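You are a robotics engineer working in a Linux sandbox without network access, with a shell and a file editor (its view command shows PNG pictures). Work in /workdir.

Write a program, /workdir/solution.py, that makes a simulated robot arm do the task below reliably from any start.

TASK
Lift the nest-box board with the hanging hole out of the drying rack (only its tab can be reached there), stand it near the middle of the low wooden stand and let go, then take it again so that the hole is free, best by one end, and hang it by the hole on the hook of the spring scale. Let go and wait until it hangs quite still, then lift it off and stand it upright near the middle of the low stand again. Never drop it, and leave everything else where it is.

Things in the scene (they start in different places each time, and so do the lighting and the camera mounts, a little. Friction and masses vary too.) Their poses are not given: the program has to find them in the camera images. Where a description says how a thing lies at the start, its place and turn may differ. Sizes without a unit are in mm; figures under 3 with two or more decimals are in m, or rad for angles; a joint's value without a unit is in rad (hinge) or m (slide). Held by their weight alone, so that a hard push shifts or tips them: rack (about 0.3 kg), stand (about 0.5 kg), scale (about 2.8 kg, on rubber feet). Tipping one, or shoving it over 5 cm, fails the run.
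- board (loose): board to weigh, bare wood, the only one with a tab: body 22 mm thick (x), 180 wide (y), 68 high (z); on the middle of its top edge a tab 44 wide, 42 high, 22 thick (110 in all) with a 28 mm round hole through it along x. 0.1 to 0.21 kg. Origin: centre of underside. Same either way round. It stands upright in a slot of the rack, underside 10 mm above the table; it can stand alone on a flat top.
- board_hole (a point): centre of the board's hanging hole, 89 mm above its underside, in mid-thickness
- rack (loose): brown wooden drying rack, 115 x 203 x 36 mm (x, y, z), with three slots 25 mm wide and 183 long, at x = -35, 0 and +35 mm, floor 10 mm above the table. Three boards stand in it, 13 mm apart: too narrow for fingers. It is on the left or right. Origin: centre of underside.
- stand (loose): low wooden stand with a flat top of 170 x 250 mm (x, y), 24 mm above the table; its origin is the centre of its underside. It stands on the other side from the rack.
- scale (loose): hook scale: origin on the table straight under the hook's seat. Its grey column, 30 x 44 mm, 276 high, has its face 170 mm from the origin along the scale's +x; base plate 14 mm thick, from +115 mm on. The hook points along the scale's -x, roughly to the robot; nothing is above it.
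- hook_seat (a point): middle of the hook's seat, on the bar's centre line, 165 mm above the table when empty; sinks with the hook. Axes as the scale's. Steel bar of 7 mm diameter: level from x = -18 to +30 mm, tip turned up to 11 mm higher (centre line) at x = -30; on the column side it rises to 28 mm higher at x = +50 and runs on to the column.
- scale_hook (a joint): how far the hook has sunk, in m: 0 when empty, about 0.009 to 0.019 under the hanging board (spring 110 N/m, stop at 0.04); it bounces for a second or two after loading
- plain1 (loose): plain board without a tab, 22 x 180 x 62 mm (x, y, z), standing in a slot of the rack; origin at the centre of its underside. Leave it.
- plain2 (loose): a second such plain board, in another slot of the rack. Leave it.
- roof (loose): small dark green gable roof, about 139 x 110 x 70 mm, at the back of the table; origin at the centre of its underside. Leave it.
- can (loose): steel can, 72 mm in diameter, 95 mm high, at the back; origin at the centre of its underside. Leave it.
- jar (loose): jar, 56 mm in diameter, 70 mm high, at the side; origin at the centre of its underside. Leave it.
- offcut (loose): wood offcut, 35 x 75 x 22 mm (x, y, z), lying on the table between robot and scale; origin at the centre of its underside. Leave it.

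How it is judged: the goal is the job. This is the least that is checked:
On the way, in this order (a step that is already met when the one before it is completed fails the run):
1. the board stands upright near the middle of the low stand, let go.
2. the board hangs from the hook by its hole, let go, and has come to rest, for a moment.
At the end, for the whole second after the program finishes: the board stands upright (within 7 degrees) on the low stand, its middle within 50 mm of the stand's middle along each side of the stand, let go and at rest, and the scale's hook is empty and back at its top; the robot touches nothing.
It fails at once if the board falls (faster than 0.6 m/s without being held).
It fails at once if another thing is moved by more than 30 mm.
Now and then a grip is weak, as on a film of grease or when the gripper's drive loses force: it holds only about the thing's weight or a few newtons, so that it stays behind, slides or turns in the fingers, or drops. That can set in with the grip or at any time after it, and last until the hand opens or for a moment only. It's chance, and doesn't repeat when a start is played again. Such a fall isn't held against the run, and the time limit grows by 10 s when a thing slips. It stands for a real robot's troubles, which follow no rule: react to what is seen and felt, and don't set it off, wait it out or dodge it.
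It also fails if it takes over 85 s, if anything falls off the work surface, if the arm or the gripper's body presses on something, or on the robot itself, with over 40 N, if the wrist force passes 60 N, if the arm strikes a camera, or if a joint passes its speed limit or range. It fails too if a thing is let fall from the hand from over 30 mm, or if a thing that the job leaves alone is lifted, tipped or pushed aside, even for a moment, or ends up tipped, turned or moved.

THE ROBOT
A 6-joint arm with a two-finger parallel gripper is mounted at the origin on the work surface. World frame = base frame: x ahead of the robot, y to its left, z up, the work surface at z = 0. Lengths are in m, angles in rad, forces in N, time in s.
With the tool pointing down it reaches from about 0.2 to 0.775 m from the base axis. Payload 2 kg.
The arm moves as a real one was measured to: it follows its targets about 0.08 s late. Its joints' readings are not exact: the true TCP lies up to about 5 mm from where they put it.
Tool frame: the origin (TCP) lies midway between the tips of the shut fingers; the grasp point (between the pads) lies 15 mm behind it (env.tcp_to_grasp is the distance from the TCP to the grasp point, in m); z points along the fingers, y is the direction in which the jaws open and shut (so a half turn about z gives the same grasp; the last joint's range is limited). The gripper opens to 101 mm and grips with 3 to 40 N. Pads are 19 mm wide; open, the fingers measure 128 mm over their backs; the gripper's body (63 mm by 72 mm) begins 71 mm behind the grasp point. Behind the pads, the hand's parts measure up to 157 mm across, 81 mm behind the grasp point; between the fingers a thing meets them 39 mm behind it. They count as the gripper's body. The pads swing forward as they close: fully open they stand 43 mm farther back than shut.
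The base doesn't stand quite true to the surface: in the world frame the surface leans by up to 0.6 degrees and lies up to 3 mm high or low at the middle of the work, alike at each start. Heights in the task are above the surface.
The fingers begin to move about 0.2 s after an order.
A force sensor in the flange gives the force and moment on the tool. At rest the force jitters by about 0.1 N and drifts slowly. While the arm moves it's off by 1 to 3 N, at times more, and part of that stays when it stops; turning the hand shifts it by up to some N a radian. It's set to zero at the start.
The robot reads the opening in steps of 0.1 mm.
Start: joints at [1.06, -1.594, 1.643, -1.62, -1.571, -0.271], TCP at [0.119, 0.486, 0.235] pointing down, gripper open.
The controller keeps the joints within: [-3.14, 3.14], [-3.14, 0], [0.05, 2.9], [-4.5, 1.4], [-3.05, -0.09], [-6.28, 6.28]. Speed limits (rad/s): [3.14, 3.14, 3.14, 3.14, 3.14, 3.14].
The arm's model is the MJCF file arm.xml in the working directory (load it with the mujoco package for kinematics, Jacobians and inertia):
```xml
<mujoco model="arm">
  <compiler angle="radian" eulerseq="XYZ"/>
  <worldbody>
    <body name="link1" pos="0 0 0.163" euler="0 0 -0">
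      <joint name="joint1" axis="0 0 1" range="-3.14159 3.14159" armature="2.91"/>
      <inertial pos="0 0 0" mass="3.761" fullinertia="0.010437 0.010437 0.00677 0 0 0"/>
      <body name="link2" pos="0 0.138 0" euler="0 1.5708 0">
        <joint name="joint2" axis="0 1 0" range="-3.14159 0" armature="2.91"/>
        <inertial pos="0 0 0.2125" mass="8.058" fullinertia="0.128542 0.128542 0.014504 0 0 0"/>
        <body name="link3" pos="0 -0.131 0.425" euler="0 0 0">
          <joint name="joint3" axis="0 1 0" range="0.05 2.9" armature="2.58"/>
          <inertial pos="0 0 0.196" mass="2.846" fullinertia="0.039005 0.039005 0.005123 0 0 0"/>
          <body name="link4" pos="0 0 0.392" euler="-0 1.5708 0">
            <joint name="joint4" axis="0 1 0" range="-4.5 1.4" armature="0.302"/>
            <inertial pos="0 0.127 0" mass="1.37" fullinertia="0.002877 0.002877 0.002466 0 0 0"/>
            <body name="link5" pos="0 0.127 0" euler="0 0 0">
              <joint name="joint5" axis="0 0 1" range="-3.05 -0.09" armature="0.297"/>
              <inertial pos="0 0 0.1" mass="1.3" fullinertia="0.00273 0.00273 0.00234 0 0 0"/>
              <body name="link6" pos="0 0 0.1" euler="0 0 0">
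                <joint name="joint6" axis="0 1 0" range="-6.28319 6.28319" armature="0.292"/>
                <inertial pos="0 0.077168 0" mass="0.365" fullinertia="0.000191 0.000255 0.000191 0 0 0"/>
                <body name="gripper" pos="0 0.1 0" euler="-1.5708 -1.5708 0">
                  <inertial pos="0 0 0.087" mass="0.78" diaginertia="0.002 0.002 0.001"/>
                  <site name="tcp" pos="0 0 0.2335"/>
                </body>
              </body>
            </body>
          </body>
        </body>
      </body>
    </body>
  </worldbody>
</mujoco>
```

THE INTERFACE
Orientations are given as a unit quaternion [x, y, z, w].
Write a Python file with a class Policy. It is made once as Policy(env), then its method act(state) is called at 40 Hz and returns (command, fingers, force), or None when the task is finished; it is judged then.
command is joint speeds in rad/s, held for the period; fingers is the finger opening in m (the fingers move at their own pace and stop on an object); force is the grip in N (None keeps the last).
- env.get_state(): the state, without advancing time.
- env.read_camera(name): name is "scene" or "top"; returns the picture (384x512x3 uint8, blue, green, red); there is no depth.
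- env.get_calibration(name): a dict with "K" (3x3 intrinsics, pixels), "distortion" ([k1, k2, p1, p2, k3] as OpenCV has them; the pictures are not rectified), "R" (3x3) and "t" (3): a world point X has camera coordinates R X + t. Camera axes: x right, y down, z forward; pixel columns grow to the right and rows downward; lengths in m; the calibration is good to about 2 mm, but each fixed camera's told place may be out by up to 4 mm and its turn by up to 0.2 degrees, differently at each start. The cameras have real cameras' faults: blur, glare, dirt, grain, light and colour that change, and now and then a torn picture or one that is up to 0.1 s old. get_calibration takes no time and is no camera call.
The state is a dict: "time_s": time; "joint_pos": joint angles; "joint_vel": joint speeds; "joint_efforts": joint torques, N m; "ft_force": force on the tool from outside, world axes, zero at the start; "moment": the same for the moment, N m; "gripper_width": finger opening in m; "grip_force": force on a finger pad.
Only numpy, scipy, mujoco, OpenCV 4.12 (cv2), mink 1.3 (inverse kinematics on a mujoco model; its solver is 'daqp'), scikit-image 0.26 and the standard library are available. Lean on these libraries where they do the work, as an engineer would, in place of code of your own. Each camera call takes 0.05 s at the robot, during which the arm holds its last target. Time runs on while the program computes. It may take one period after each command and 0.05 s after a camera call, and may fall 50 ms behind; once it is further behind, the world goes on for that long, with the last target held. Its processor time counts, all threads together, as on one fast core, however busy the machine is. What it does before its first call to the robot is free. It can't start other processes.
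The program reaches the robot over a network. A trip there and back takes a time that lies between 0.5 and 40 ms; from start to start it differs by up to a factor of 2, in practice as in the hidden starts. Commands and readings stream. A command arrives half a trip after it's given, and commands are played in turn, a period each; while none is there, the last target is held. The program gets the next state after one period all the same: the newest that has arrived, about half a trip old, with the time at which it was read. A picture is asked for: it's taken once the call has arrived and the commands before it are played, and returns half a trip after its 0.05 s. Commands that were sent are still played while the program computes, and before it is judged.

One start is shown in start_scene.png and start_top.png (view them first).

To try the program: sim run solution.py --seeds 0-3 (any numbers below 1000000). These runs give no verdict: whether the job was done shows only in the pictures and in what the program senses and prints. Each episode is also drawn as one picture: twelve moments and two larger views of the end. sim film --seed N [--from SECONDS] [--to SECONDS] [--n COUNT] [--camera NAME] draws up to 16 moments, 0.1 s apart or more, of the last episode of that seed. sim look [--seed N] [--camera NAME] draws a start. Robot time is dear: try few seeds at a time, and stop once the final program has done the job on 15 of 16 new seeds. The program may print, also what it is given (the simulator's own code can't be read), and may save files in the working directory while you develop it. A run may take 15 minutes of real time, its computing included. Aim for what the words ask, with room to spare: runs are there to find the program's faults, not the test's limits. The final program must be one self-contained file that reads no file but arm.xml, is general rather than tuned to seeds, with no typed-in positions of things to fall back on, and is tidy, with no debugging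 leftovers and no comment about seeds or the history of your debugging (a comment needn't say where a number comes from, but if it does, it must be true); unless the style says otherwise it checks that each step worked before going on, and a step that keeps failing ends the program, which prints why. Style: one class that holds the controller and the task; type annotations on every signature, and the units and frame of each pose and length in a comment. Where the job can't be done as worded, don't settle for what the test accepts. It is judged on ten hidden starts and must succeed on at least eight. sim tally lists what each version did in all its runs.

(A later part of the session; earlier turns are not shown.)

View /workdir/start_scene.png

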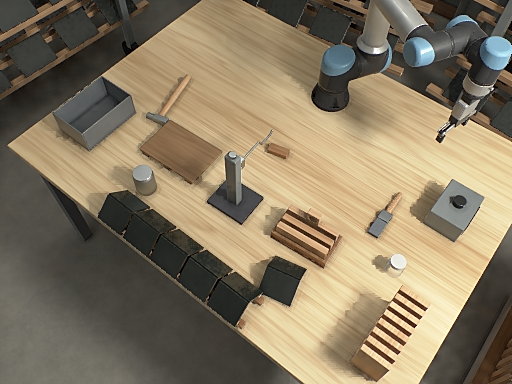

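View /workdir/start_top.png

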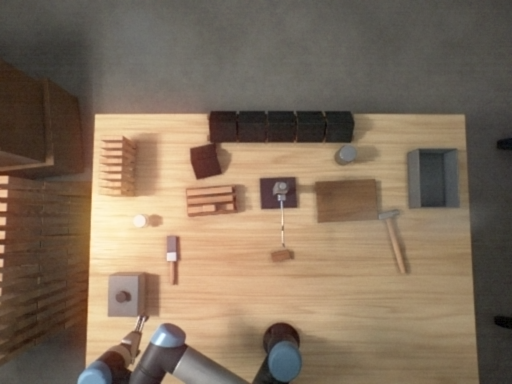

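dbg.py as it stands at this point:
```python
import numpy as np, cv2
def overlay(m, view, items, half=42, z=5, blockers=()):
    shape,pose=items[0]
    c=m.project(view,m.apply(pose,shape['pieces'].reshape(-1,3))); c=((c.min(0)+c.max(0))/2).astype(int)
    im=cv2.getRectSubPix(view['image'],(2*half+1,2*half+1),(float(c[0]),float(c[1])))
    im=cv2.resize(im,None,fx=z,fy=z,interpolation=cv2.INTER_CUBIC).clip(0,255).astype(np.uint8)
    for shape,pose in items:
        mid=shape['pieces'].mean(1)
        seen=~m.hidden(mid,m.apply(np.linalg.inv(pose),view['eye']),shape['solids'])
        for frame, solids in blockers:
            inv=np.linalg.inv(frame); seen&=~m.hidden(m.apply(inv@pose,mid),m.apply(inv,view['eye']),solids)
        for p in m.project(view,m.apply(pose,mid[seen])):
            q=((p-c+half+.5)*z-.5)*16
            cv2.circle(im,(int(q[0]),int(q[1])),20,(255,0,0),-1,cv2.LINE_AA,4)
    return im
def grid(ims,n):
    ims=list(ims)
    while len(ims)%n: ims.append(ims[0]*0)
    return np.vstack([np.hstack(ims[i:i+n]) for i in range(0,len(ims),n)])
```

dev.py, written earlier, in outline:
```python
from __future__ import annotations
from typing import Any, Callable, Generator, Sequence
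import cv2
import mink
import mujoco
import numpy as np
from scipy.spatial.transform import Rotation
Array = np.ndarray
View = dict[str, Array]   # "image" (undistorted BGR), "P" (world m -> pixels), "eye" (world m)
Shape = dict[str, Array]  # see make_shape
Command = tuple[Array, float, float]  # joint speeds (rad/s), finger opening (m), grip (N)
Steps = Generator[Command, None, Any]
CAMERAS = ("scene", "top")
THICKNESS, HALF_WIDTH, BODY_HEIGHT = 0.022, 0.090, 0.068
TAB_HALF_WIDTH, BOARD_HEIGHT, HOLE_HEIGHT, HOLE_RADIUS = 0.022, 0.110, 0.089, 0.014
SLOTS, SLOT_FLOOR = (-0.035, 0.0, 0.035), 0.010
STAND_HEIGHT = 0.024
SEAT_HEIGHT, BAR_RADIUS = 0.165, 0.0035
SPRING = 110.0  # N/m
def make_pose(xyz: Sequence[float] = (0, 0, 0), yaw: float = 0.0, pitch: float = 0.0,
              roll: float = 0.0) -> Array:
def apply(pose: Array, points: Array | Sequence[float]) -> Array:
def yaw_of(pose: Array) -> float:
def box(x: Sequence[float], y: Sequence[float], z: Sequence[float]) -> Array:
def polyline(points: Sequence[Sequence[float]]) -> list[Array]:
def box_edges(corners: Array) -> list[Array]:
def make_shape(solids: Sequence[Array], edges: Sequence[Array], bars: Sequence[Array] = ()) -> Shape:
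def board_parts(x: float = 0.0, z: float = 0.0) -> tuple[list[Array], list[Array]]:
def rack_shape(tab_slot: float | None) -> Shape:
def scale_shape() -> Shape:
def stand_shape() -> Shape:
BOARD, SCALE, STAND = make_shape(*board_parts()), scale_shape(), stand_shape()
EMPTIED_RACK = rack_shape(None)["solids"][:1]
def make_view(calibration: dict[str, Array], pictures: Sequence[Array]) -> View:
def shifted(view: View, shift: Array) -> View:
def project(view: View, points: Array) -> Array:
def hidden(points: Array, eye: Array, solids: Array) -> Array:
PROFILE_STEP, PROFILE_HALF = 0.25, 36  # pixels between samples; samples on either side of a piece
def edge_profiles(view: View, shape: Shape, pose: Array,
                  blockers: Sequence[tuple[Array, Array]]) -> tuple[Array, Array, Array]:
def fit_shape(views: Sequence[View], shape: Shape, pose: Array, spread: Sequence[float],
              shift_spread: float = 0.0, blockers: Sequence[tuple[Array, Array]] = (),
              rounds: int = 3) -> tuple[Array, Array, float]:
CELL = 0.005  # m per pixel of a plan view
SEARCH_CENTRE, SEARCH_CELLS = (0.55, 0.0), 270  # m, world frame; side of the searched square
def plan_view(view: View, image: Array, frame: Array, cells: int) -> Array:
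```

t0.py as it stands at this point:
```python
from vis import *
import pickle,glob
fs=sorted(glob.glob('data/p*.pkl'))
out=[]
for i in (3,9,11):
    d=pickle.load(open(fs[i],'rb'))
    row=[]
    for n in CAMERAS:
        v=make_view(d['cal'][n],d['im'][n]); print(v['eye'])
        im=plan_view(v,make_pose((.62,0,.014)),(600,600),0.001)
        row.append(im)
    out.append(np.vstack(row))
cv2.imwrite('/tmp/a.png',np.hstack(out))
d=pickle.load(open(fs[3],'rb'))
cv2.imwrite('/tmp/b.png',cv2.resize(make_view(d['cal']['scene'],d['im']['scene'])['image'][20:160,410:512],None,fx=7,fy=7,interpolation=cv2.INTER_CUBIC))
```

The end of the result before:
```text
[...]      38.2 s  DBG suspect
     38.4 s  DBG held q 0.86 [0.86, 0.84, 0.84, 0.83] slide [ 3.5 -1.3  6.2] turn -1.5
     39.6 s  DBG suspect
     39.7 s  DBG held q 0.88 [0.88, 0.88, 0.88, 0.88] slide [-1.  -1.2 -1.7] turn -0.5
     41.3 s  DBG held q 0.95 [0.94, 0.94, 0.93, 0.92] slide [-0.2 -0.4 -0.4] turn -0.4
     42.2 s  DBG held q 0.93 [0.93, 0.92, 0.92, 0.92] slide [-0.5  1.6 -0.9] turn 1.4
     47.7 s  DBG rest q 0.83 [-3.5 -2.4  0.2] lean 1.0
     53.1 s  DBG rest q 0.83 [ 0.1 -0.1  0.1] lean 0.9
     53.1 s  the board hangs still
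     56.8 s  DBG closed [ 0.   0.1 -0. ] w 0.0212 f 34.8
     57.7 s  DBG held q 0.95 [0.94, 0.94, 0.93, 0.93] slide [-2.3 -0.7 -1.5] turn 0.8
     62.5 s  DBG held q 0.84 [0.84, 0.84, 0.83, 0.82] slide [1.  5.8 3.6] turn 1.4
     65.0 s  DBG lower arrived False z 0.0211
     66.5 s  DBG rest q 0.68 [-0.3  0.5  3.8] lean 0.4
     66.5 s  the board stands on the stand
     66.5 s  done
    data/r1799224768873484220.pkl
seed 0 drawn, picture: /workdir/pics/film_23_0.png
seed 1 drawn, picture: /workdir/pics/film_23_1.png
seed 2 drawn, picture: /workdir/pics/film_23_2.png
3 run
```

```bash
cd /workdir; cat > show.py <<'E'
import sys,pickle,numpy as np,cv2,importlib
from dbg import *
import dev as m
L=pickle.load(open(sys.argv[1],'rb')); t0,t1=map(float,sys.argv[2:4]); ims=[]
for lk in L['looks']:
    if t0<=lk['t']<=t1 and lk['fits']:
        p=lk['fits'][-1][1][0]
        for v in lk['views']:
            v={**v,'image':v['image'].astype(np.float32)}
            im=overlay(m,v,[(m.BOARD,p),(m.SCALE,L['scale'])],half=39,z=6,blockers=[(lk['hand'],m.HAND)]); cv2.putText(im,'%.1f'%lk['t'],(5,20),0,.7,(0,0,0),2); ims.append(im)
cv2.imwrite('/tmp/a.png',grid(ims[:16],4))
E
python show.py data/r1799224777676934886.pkl 21 25; cp /tmp/a.png /tmp/b.png; python show.py data/r1799224750246631721.pkl 21 26; python plot.py data/r1799224768873484220.pkl 17 42
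```

View /tmp/b.png

View /tmp/a.png

View /tmp/plot.png

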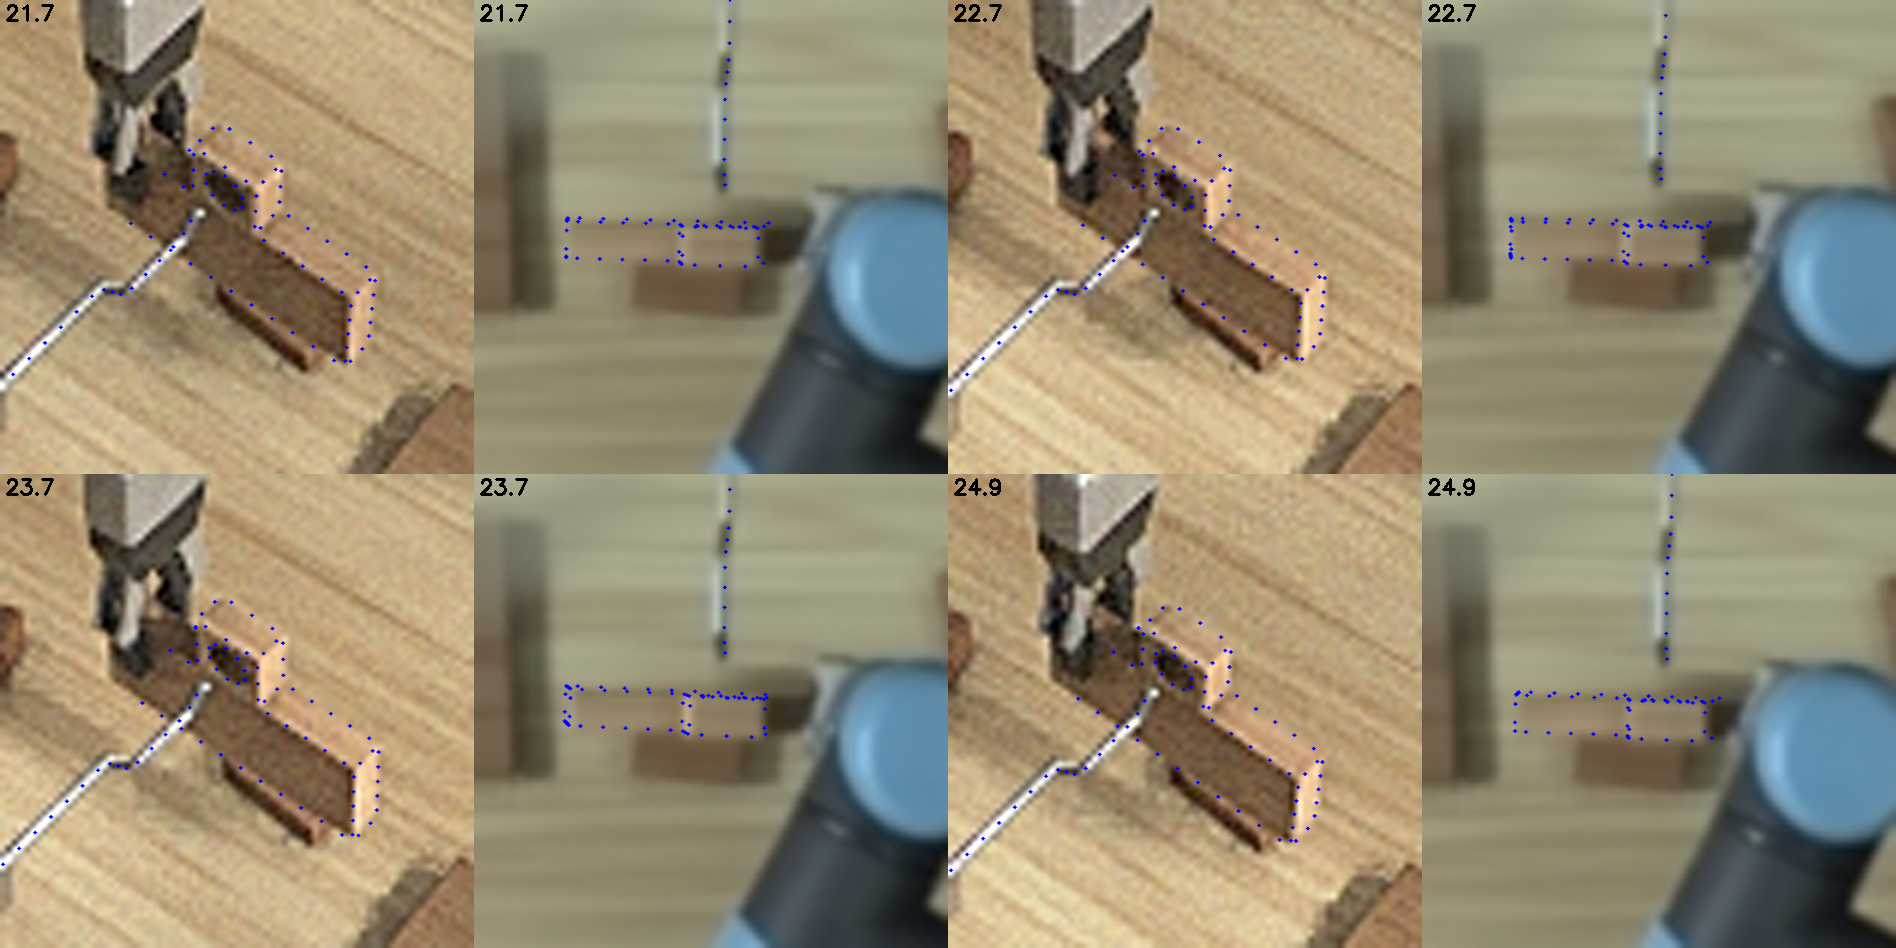

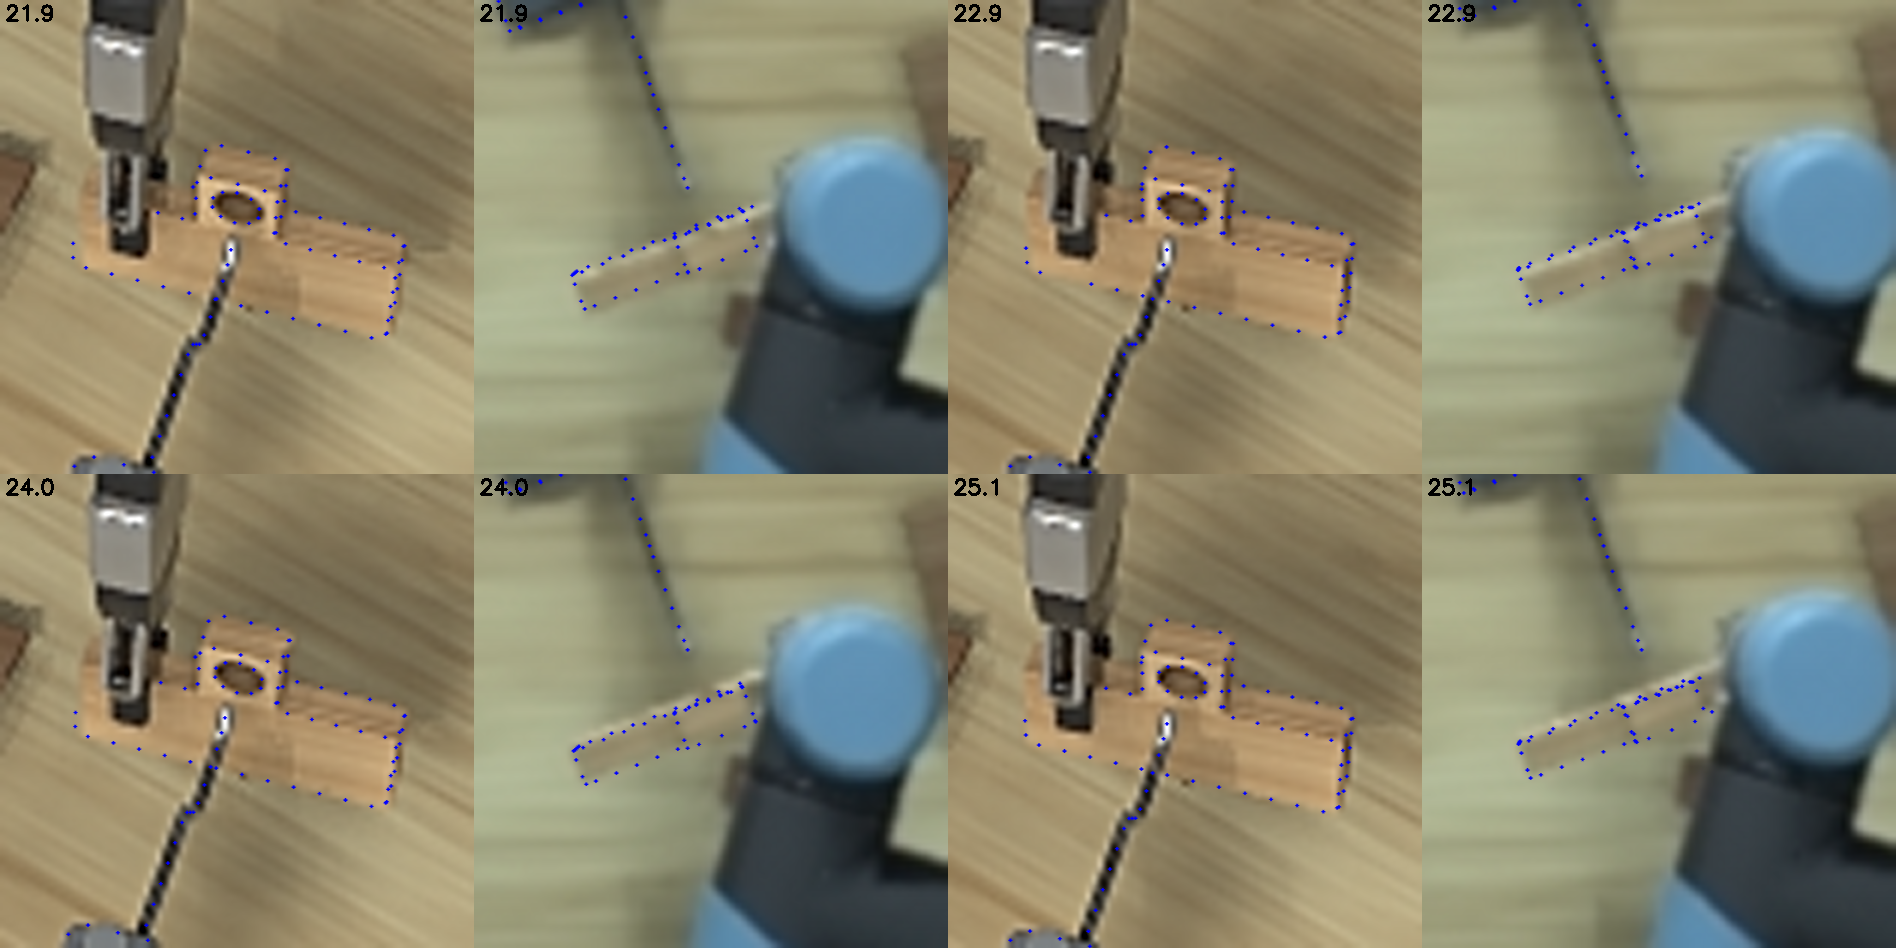

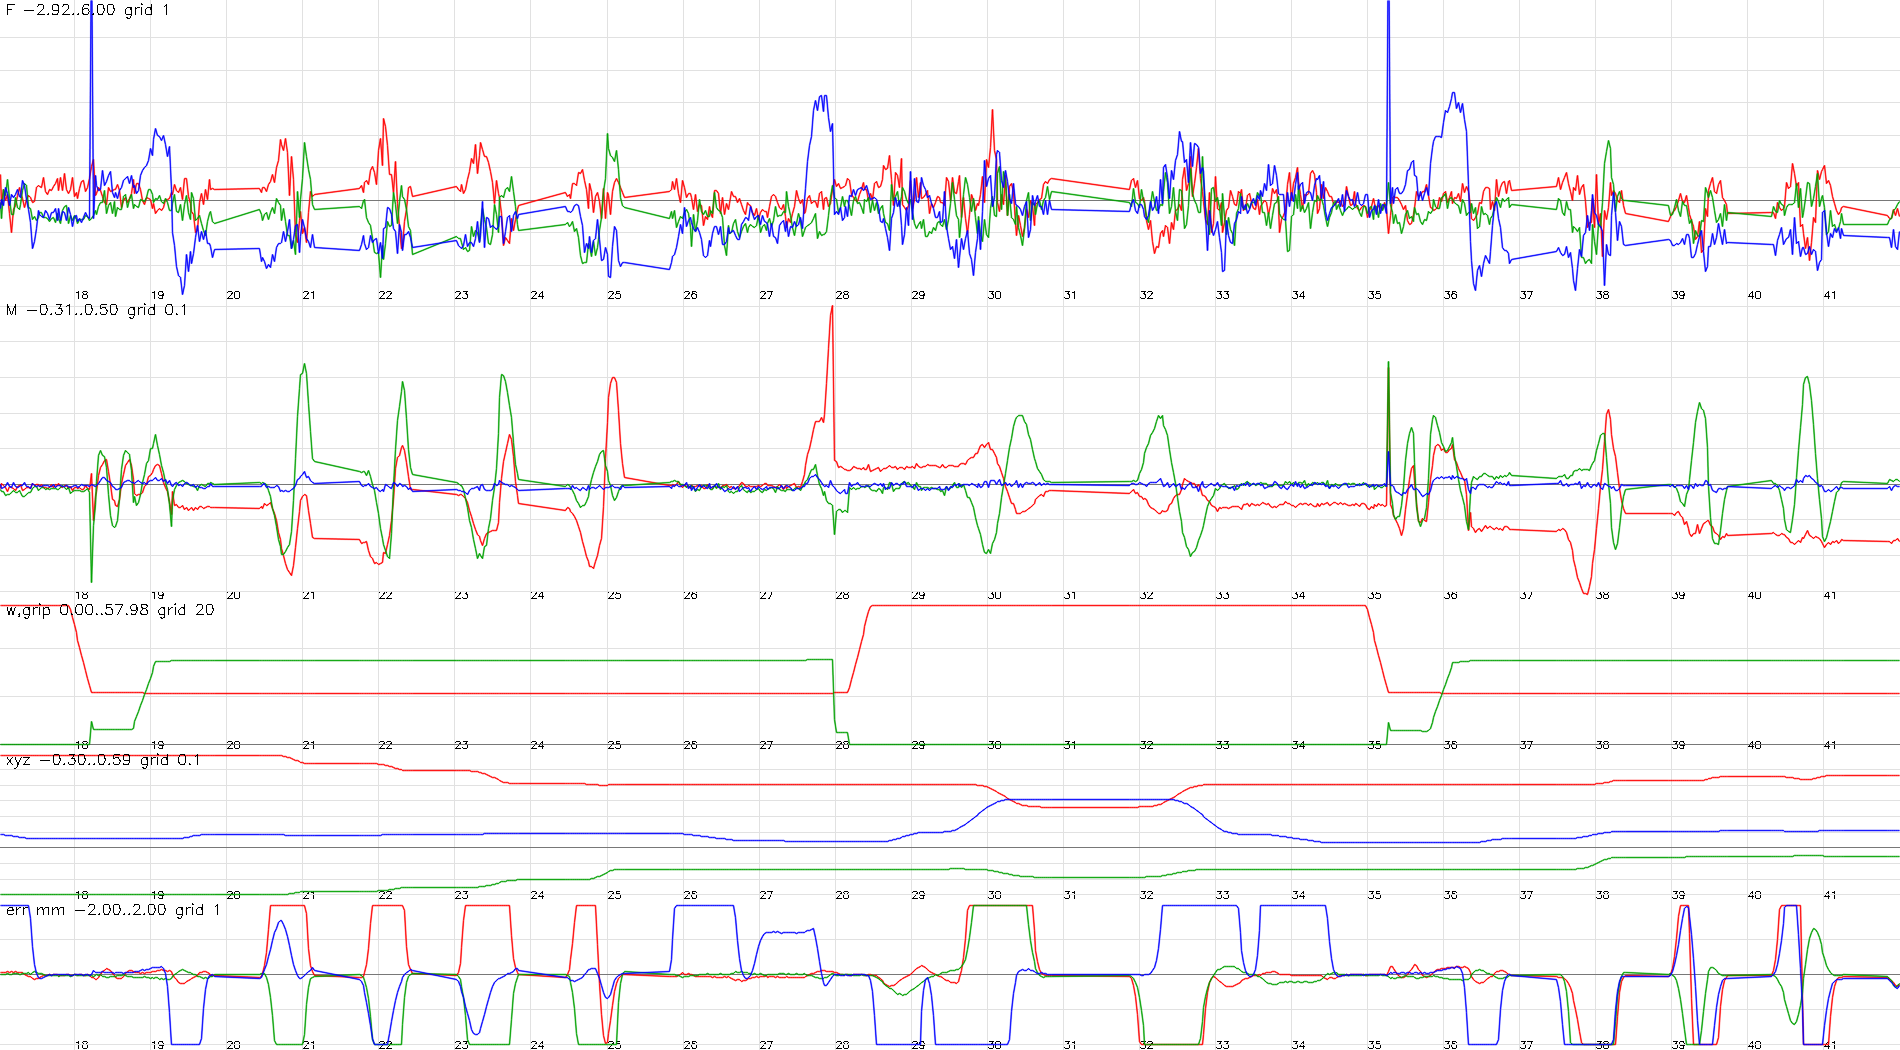

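```bash
cd /workdir; cat > t5.py <<'E'
import pickle,glob,numpy as np,cv2,mujoco
import dev as m
np.set_printoptions(precision=2,suppress=True,linewidth=220)
M=mujoco.MjModel.from_xml_path('arm.xml'); D=mujoco.MjData(M)
for f in sorted(glob.glob('data/r*.pkl')):
    L=pickle.load(open(f,'rb')); S=L['st']; t=np.array([s['time_s'] for s in S]); Mo=np.array([s['moment'] for s in S])
    V=[];V2=[]
    for s in S:
        D.qpos[:]=s['joint_pos']; mujoco.mj_forward(M,D); J=np.zeros((3,6)); mujoco.mj_jacSite(M,D,J,None,0); V.append(J@s['joint_vel'])
    V=np.array(V); w=np.array([s['gripper_width'] for s in S]); ok=(w<.023)&(np.linalg.norm(V[:,:2],axis=1)>.03)
    k=np.array([i for i in range(12,len(S)-3) if ok[i] and t[i+2]-t[i-8]<.3])
    for lag in (-1,0,1,2):
        A=(V[k-lag]-V[k-lag-4])/(t[k-lag]-t[k-lag-4])[:,None]; mm=np.mean([Mo[k-j] for j in range(5)],0)
        X=np.c_[A[:,0],k*0+1]; c=np.linalg.lstsq(X,mm[:,1])[0]; print(lag,c[0].round(3),np.std(X@c-mm[:,1]).round(4),np.abs(X@c-mm[:,1]).max().round(3),end=' | ')
    print()
    if 'film' in L:
        fr=[(tt,im) for b,s,c,F in L['film'] for tt,im in F]; b,s,c,_=L['film'][0]
        v=m.shifted(m.make_view(c,[x for _,x in fr[-9:]]),s[0]); ref=v['image']
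        pts=m.project(v,m.apply(b,[(0,.08,.03),(0,0,.09),(0,.045,.01)])).astype(np.float32)
        g=lambda im:cv2.cvtColor(im.astype(np.uint8),cv2.COLOR_BGR2GRAY)
        out=[]
        for tt,im in fr:
            p,_,_=cv2.calcOpticalFlowPyrLK(g(ref),g(im),pts,None,winSize=(15,15),maxLevel=0); out.append(np.r_[tt,(p-pts)[:2].ravel()])
        print(np.array(out).T)
E
python t5.py
```

```text
-1 0.239 0.0235 0.07 | 0 0.245 0.0158 0.034 | 1 0.244 0.0222 0.07 | 2 0.233 0.0353 0.127 | 
[[31.12 31.18 31.25 31.33 31.39 31.46 31.52 31.6  31.67 31.73 31.91 31.98 32.04 32.12 32.18 32.25 32.33 32.39 32.46 32.53 32.7  32.77 32.84 32.91 32.97 33.05 33.12 33.18 33.26 33.33 33.49 33.57 33.63 33.7  33.77 33.84
  33.91 33.97 34.05 34.12 34.28 34.36 34.42 34.49 34.57 34.63 34.7  34.78 34.84 34.91 35.08 35.15 35.22 35.29 35.36 35.42 35.5  35.57 35.63 35.7 ]
 [ 0.   -0.02  0.01 -0.02  0.01 -0.02  0.01 -0.01  0.02 -0.03  0.01 -0.   -0.02 -0.   -0.02  0.01 -0.    0.01 -0.01 -0.   -0.02  0.   -0.   -0.   -0.   -0.02  0.01 -0.01 -0.   -0.    0.01 -0.03  0.   -0.01  0.01  0.01
  -0.01 -0.01 -0.02  0.02 -0.04  0.    0.   -0.   -0.02 -0.01  0.01 -0.02  0.02 -0.02 -0.   -0.02  0.01 -0.01 -0.03  0.01 -0.01  0.01 -0.02  0.  ]
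 [-0.05  0.15 -0.12  0.14 -0.08  0.16 -0.07  0.06 -0.2   0.28 -0.08 -0.03  0.15 -0.03  0.13 -0.09 -0.01 -0.03  0.02  0.04  0.18 -0.04 -0.02  0.02  0.04  0.12 -0.15  0.06  0.   -0.02 -0.14  0.24 -0.01 -0.   -0.09 -0.15
   0.12  0.11  0.07 -0.12  0.35 -0.05 -0.04  0.01  0.1   0.09 -0.08  0.18 -0.17  0.15  0.03  0.08 -0.03  0.02  0.28 -0.11  0.1  -0.08  0.15 -0.05]
 [ 0.   -0.03  0.03 -0.04  0.02 -0.06  0.03 -0.01  0.06 -0.08  0.03  0.01 -0.02  0.01 -0.02  0.03  0.    0.02 -0.    0.01 -0.04  0.02  0.    0.02 -0.01 -0.02  0.05 -0.01  0.02  0.    0.05 -0.05  0.02 -0.    0.03  0.03
  -0.01 -0.01 -0.01  0.05 -0.08  0.03  0.01  0.02 -0.02  0.01  0.02 -0.02  0.04 -0.02  0.01 -0.01  0.02 -0.   -0.04  0.02 -0.    0.02 -0.02  0.02]
 [ 0.01  0.02  0.    0.01  0.    0.01 -0.    0.01 -0.01  0.02 -0.    0.    0.    0.    0.    0.    0.01 -0.    0.   -0.    0.01 -0.    0.   -0.    0.02  0.   -0.01  0.01 -0.    0.01 -0.01  0.02 -0.    0.01 -0.01  0.
  -0.    0.    0.01 -0.01  0.01 -0.    0.01 -0.    0.02 -0.    0.01 -0.    0.    0.    0.    0.01 -0.    0.01  0.    0.   -0.    0.01  0.    0.  ]]
-1 0.212 0.0253 0.096 | 0 0.222 0.0106 0.041 | 1 0.222 0.0272 0.126 | 2 0.211 0.0494 0.21 | 
[[48.12 48.2  48.28 48.34 48.42 48.48 48.56 48.62 48.7  48.77 48.94 49.02 49.09 49.16 49.23 49.3  49.38 49.45 49.52 49.59 49.76 49.84 49.91 49.98 50.05 50.12 50.19 50.27 50.33 50.41 50.58 50.66 50.73 50.8  50.88 50.94
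  51.02 51.08 51.16 51.22 51.4  51.47 51.55 51.62 51.69 51.77 51.83 51.91 51.97 52.05 52.22 52.29 52.36 52.43 52.5  52.58 52.64 52.72 52.79 52.86]
 [-0.01  0.06 -0.06  0.11  0.03 -0.03  0.02 -0.01  0.03 -0.03  0.16  0.01  0.08 -0.02 -0.01  0.02  0.04  0.08 -0.03 -0.01 -0.06  0.1   0.06 -0.07  0.03 -0.17  0.06  0.1  -0.05 -0.01 -0.02  0.05 -0.07 -0.01  0.    0.07
   0.04 -0.17 -0.02 -0.07 -0.04 -0.09  0.02  0.03 -0.08  0.03  0.09  0.06  0.01 -0.01 -0.11  0.04 -0.03  0.    0.01 -0.03  0.05 -0.04  0.01 -0.01]
 [-0.01  0.07 -0.06  0.11  0.04 -0.03  0.03 -0.02  0.03 -0.03  0.15  0.01  0.07 -0.01 -0.02  0.02  0.03  0.07 -0.02 -0.02 -0.05  0.09  0.07 -0.07  0.03 -0.14  0.05  0.1  -0.06 -0.   -0.03  0.06 -0.07 -0.01  0.01  0.06
   0.05 -0.15 -0.02 -0.07 -0.03 -0.07  0.01  0.04 -0.09  0.03  0.08  0.06 -0.   -0.02 -0.09  0.03 -0.02 -0.01  0.01 -0.03  0.04 -0.03  0.    0.  ]
 [ 0.01 -0.01 -0.02  0.01 -0.02  0.   -0.02  0.01 -0.03 -0.01  0.05 -0.02  0.03 -0.04  0.01 -0.03  0.03  0.03 -0.04  0.   -0.04  0.04 -0.01 -0.03 -0.01 -0.08  0.01  0.02 -0.02 -0.04  0.   -0.02 -0.02 -0.03 -0.    0.01
  -0.02 -0.06 -0.05 -0.03 -0.06 -0.06  0.01 -0.02 -0.03 -0.03  0.05 -0.01  0.01  0.01 -0.06  0.01 -0.04  0.01 -0.03  0.    0.01 -0.04  0.01 -0.04]
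 [-0.    0.01  0.01 -0.01  0.   -0.    0.01 -0.01  0.02  0.   -0.03  0.01 -0.02  0.03 -0.01  0.02 -0.02 -0.02  0.02 -0.    0.02 -0.02  0.    0.01  0.01  0.04 -0.01 -0.01  0.01  0.02 -0.    0.01  0.01  0.02 -0.   -0.
   0.01  0.03  0.03  0.01  0.03  0.03 -0.01  0.01  0.01  0.01 -0.03  0.01 -0.01 -0.    0.03 -0.01  0.02 -0.    0.02 -0.   -0.01  0.03 -0.    0.02]]
-1 0.211 0.0357 0.109 | 0 0.219 0.0192 0.041 | 1 0.215 0.0278 0.066 | 2 0.202 0.0481 0.126 |
```

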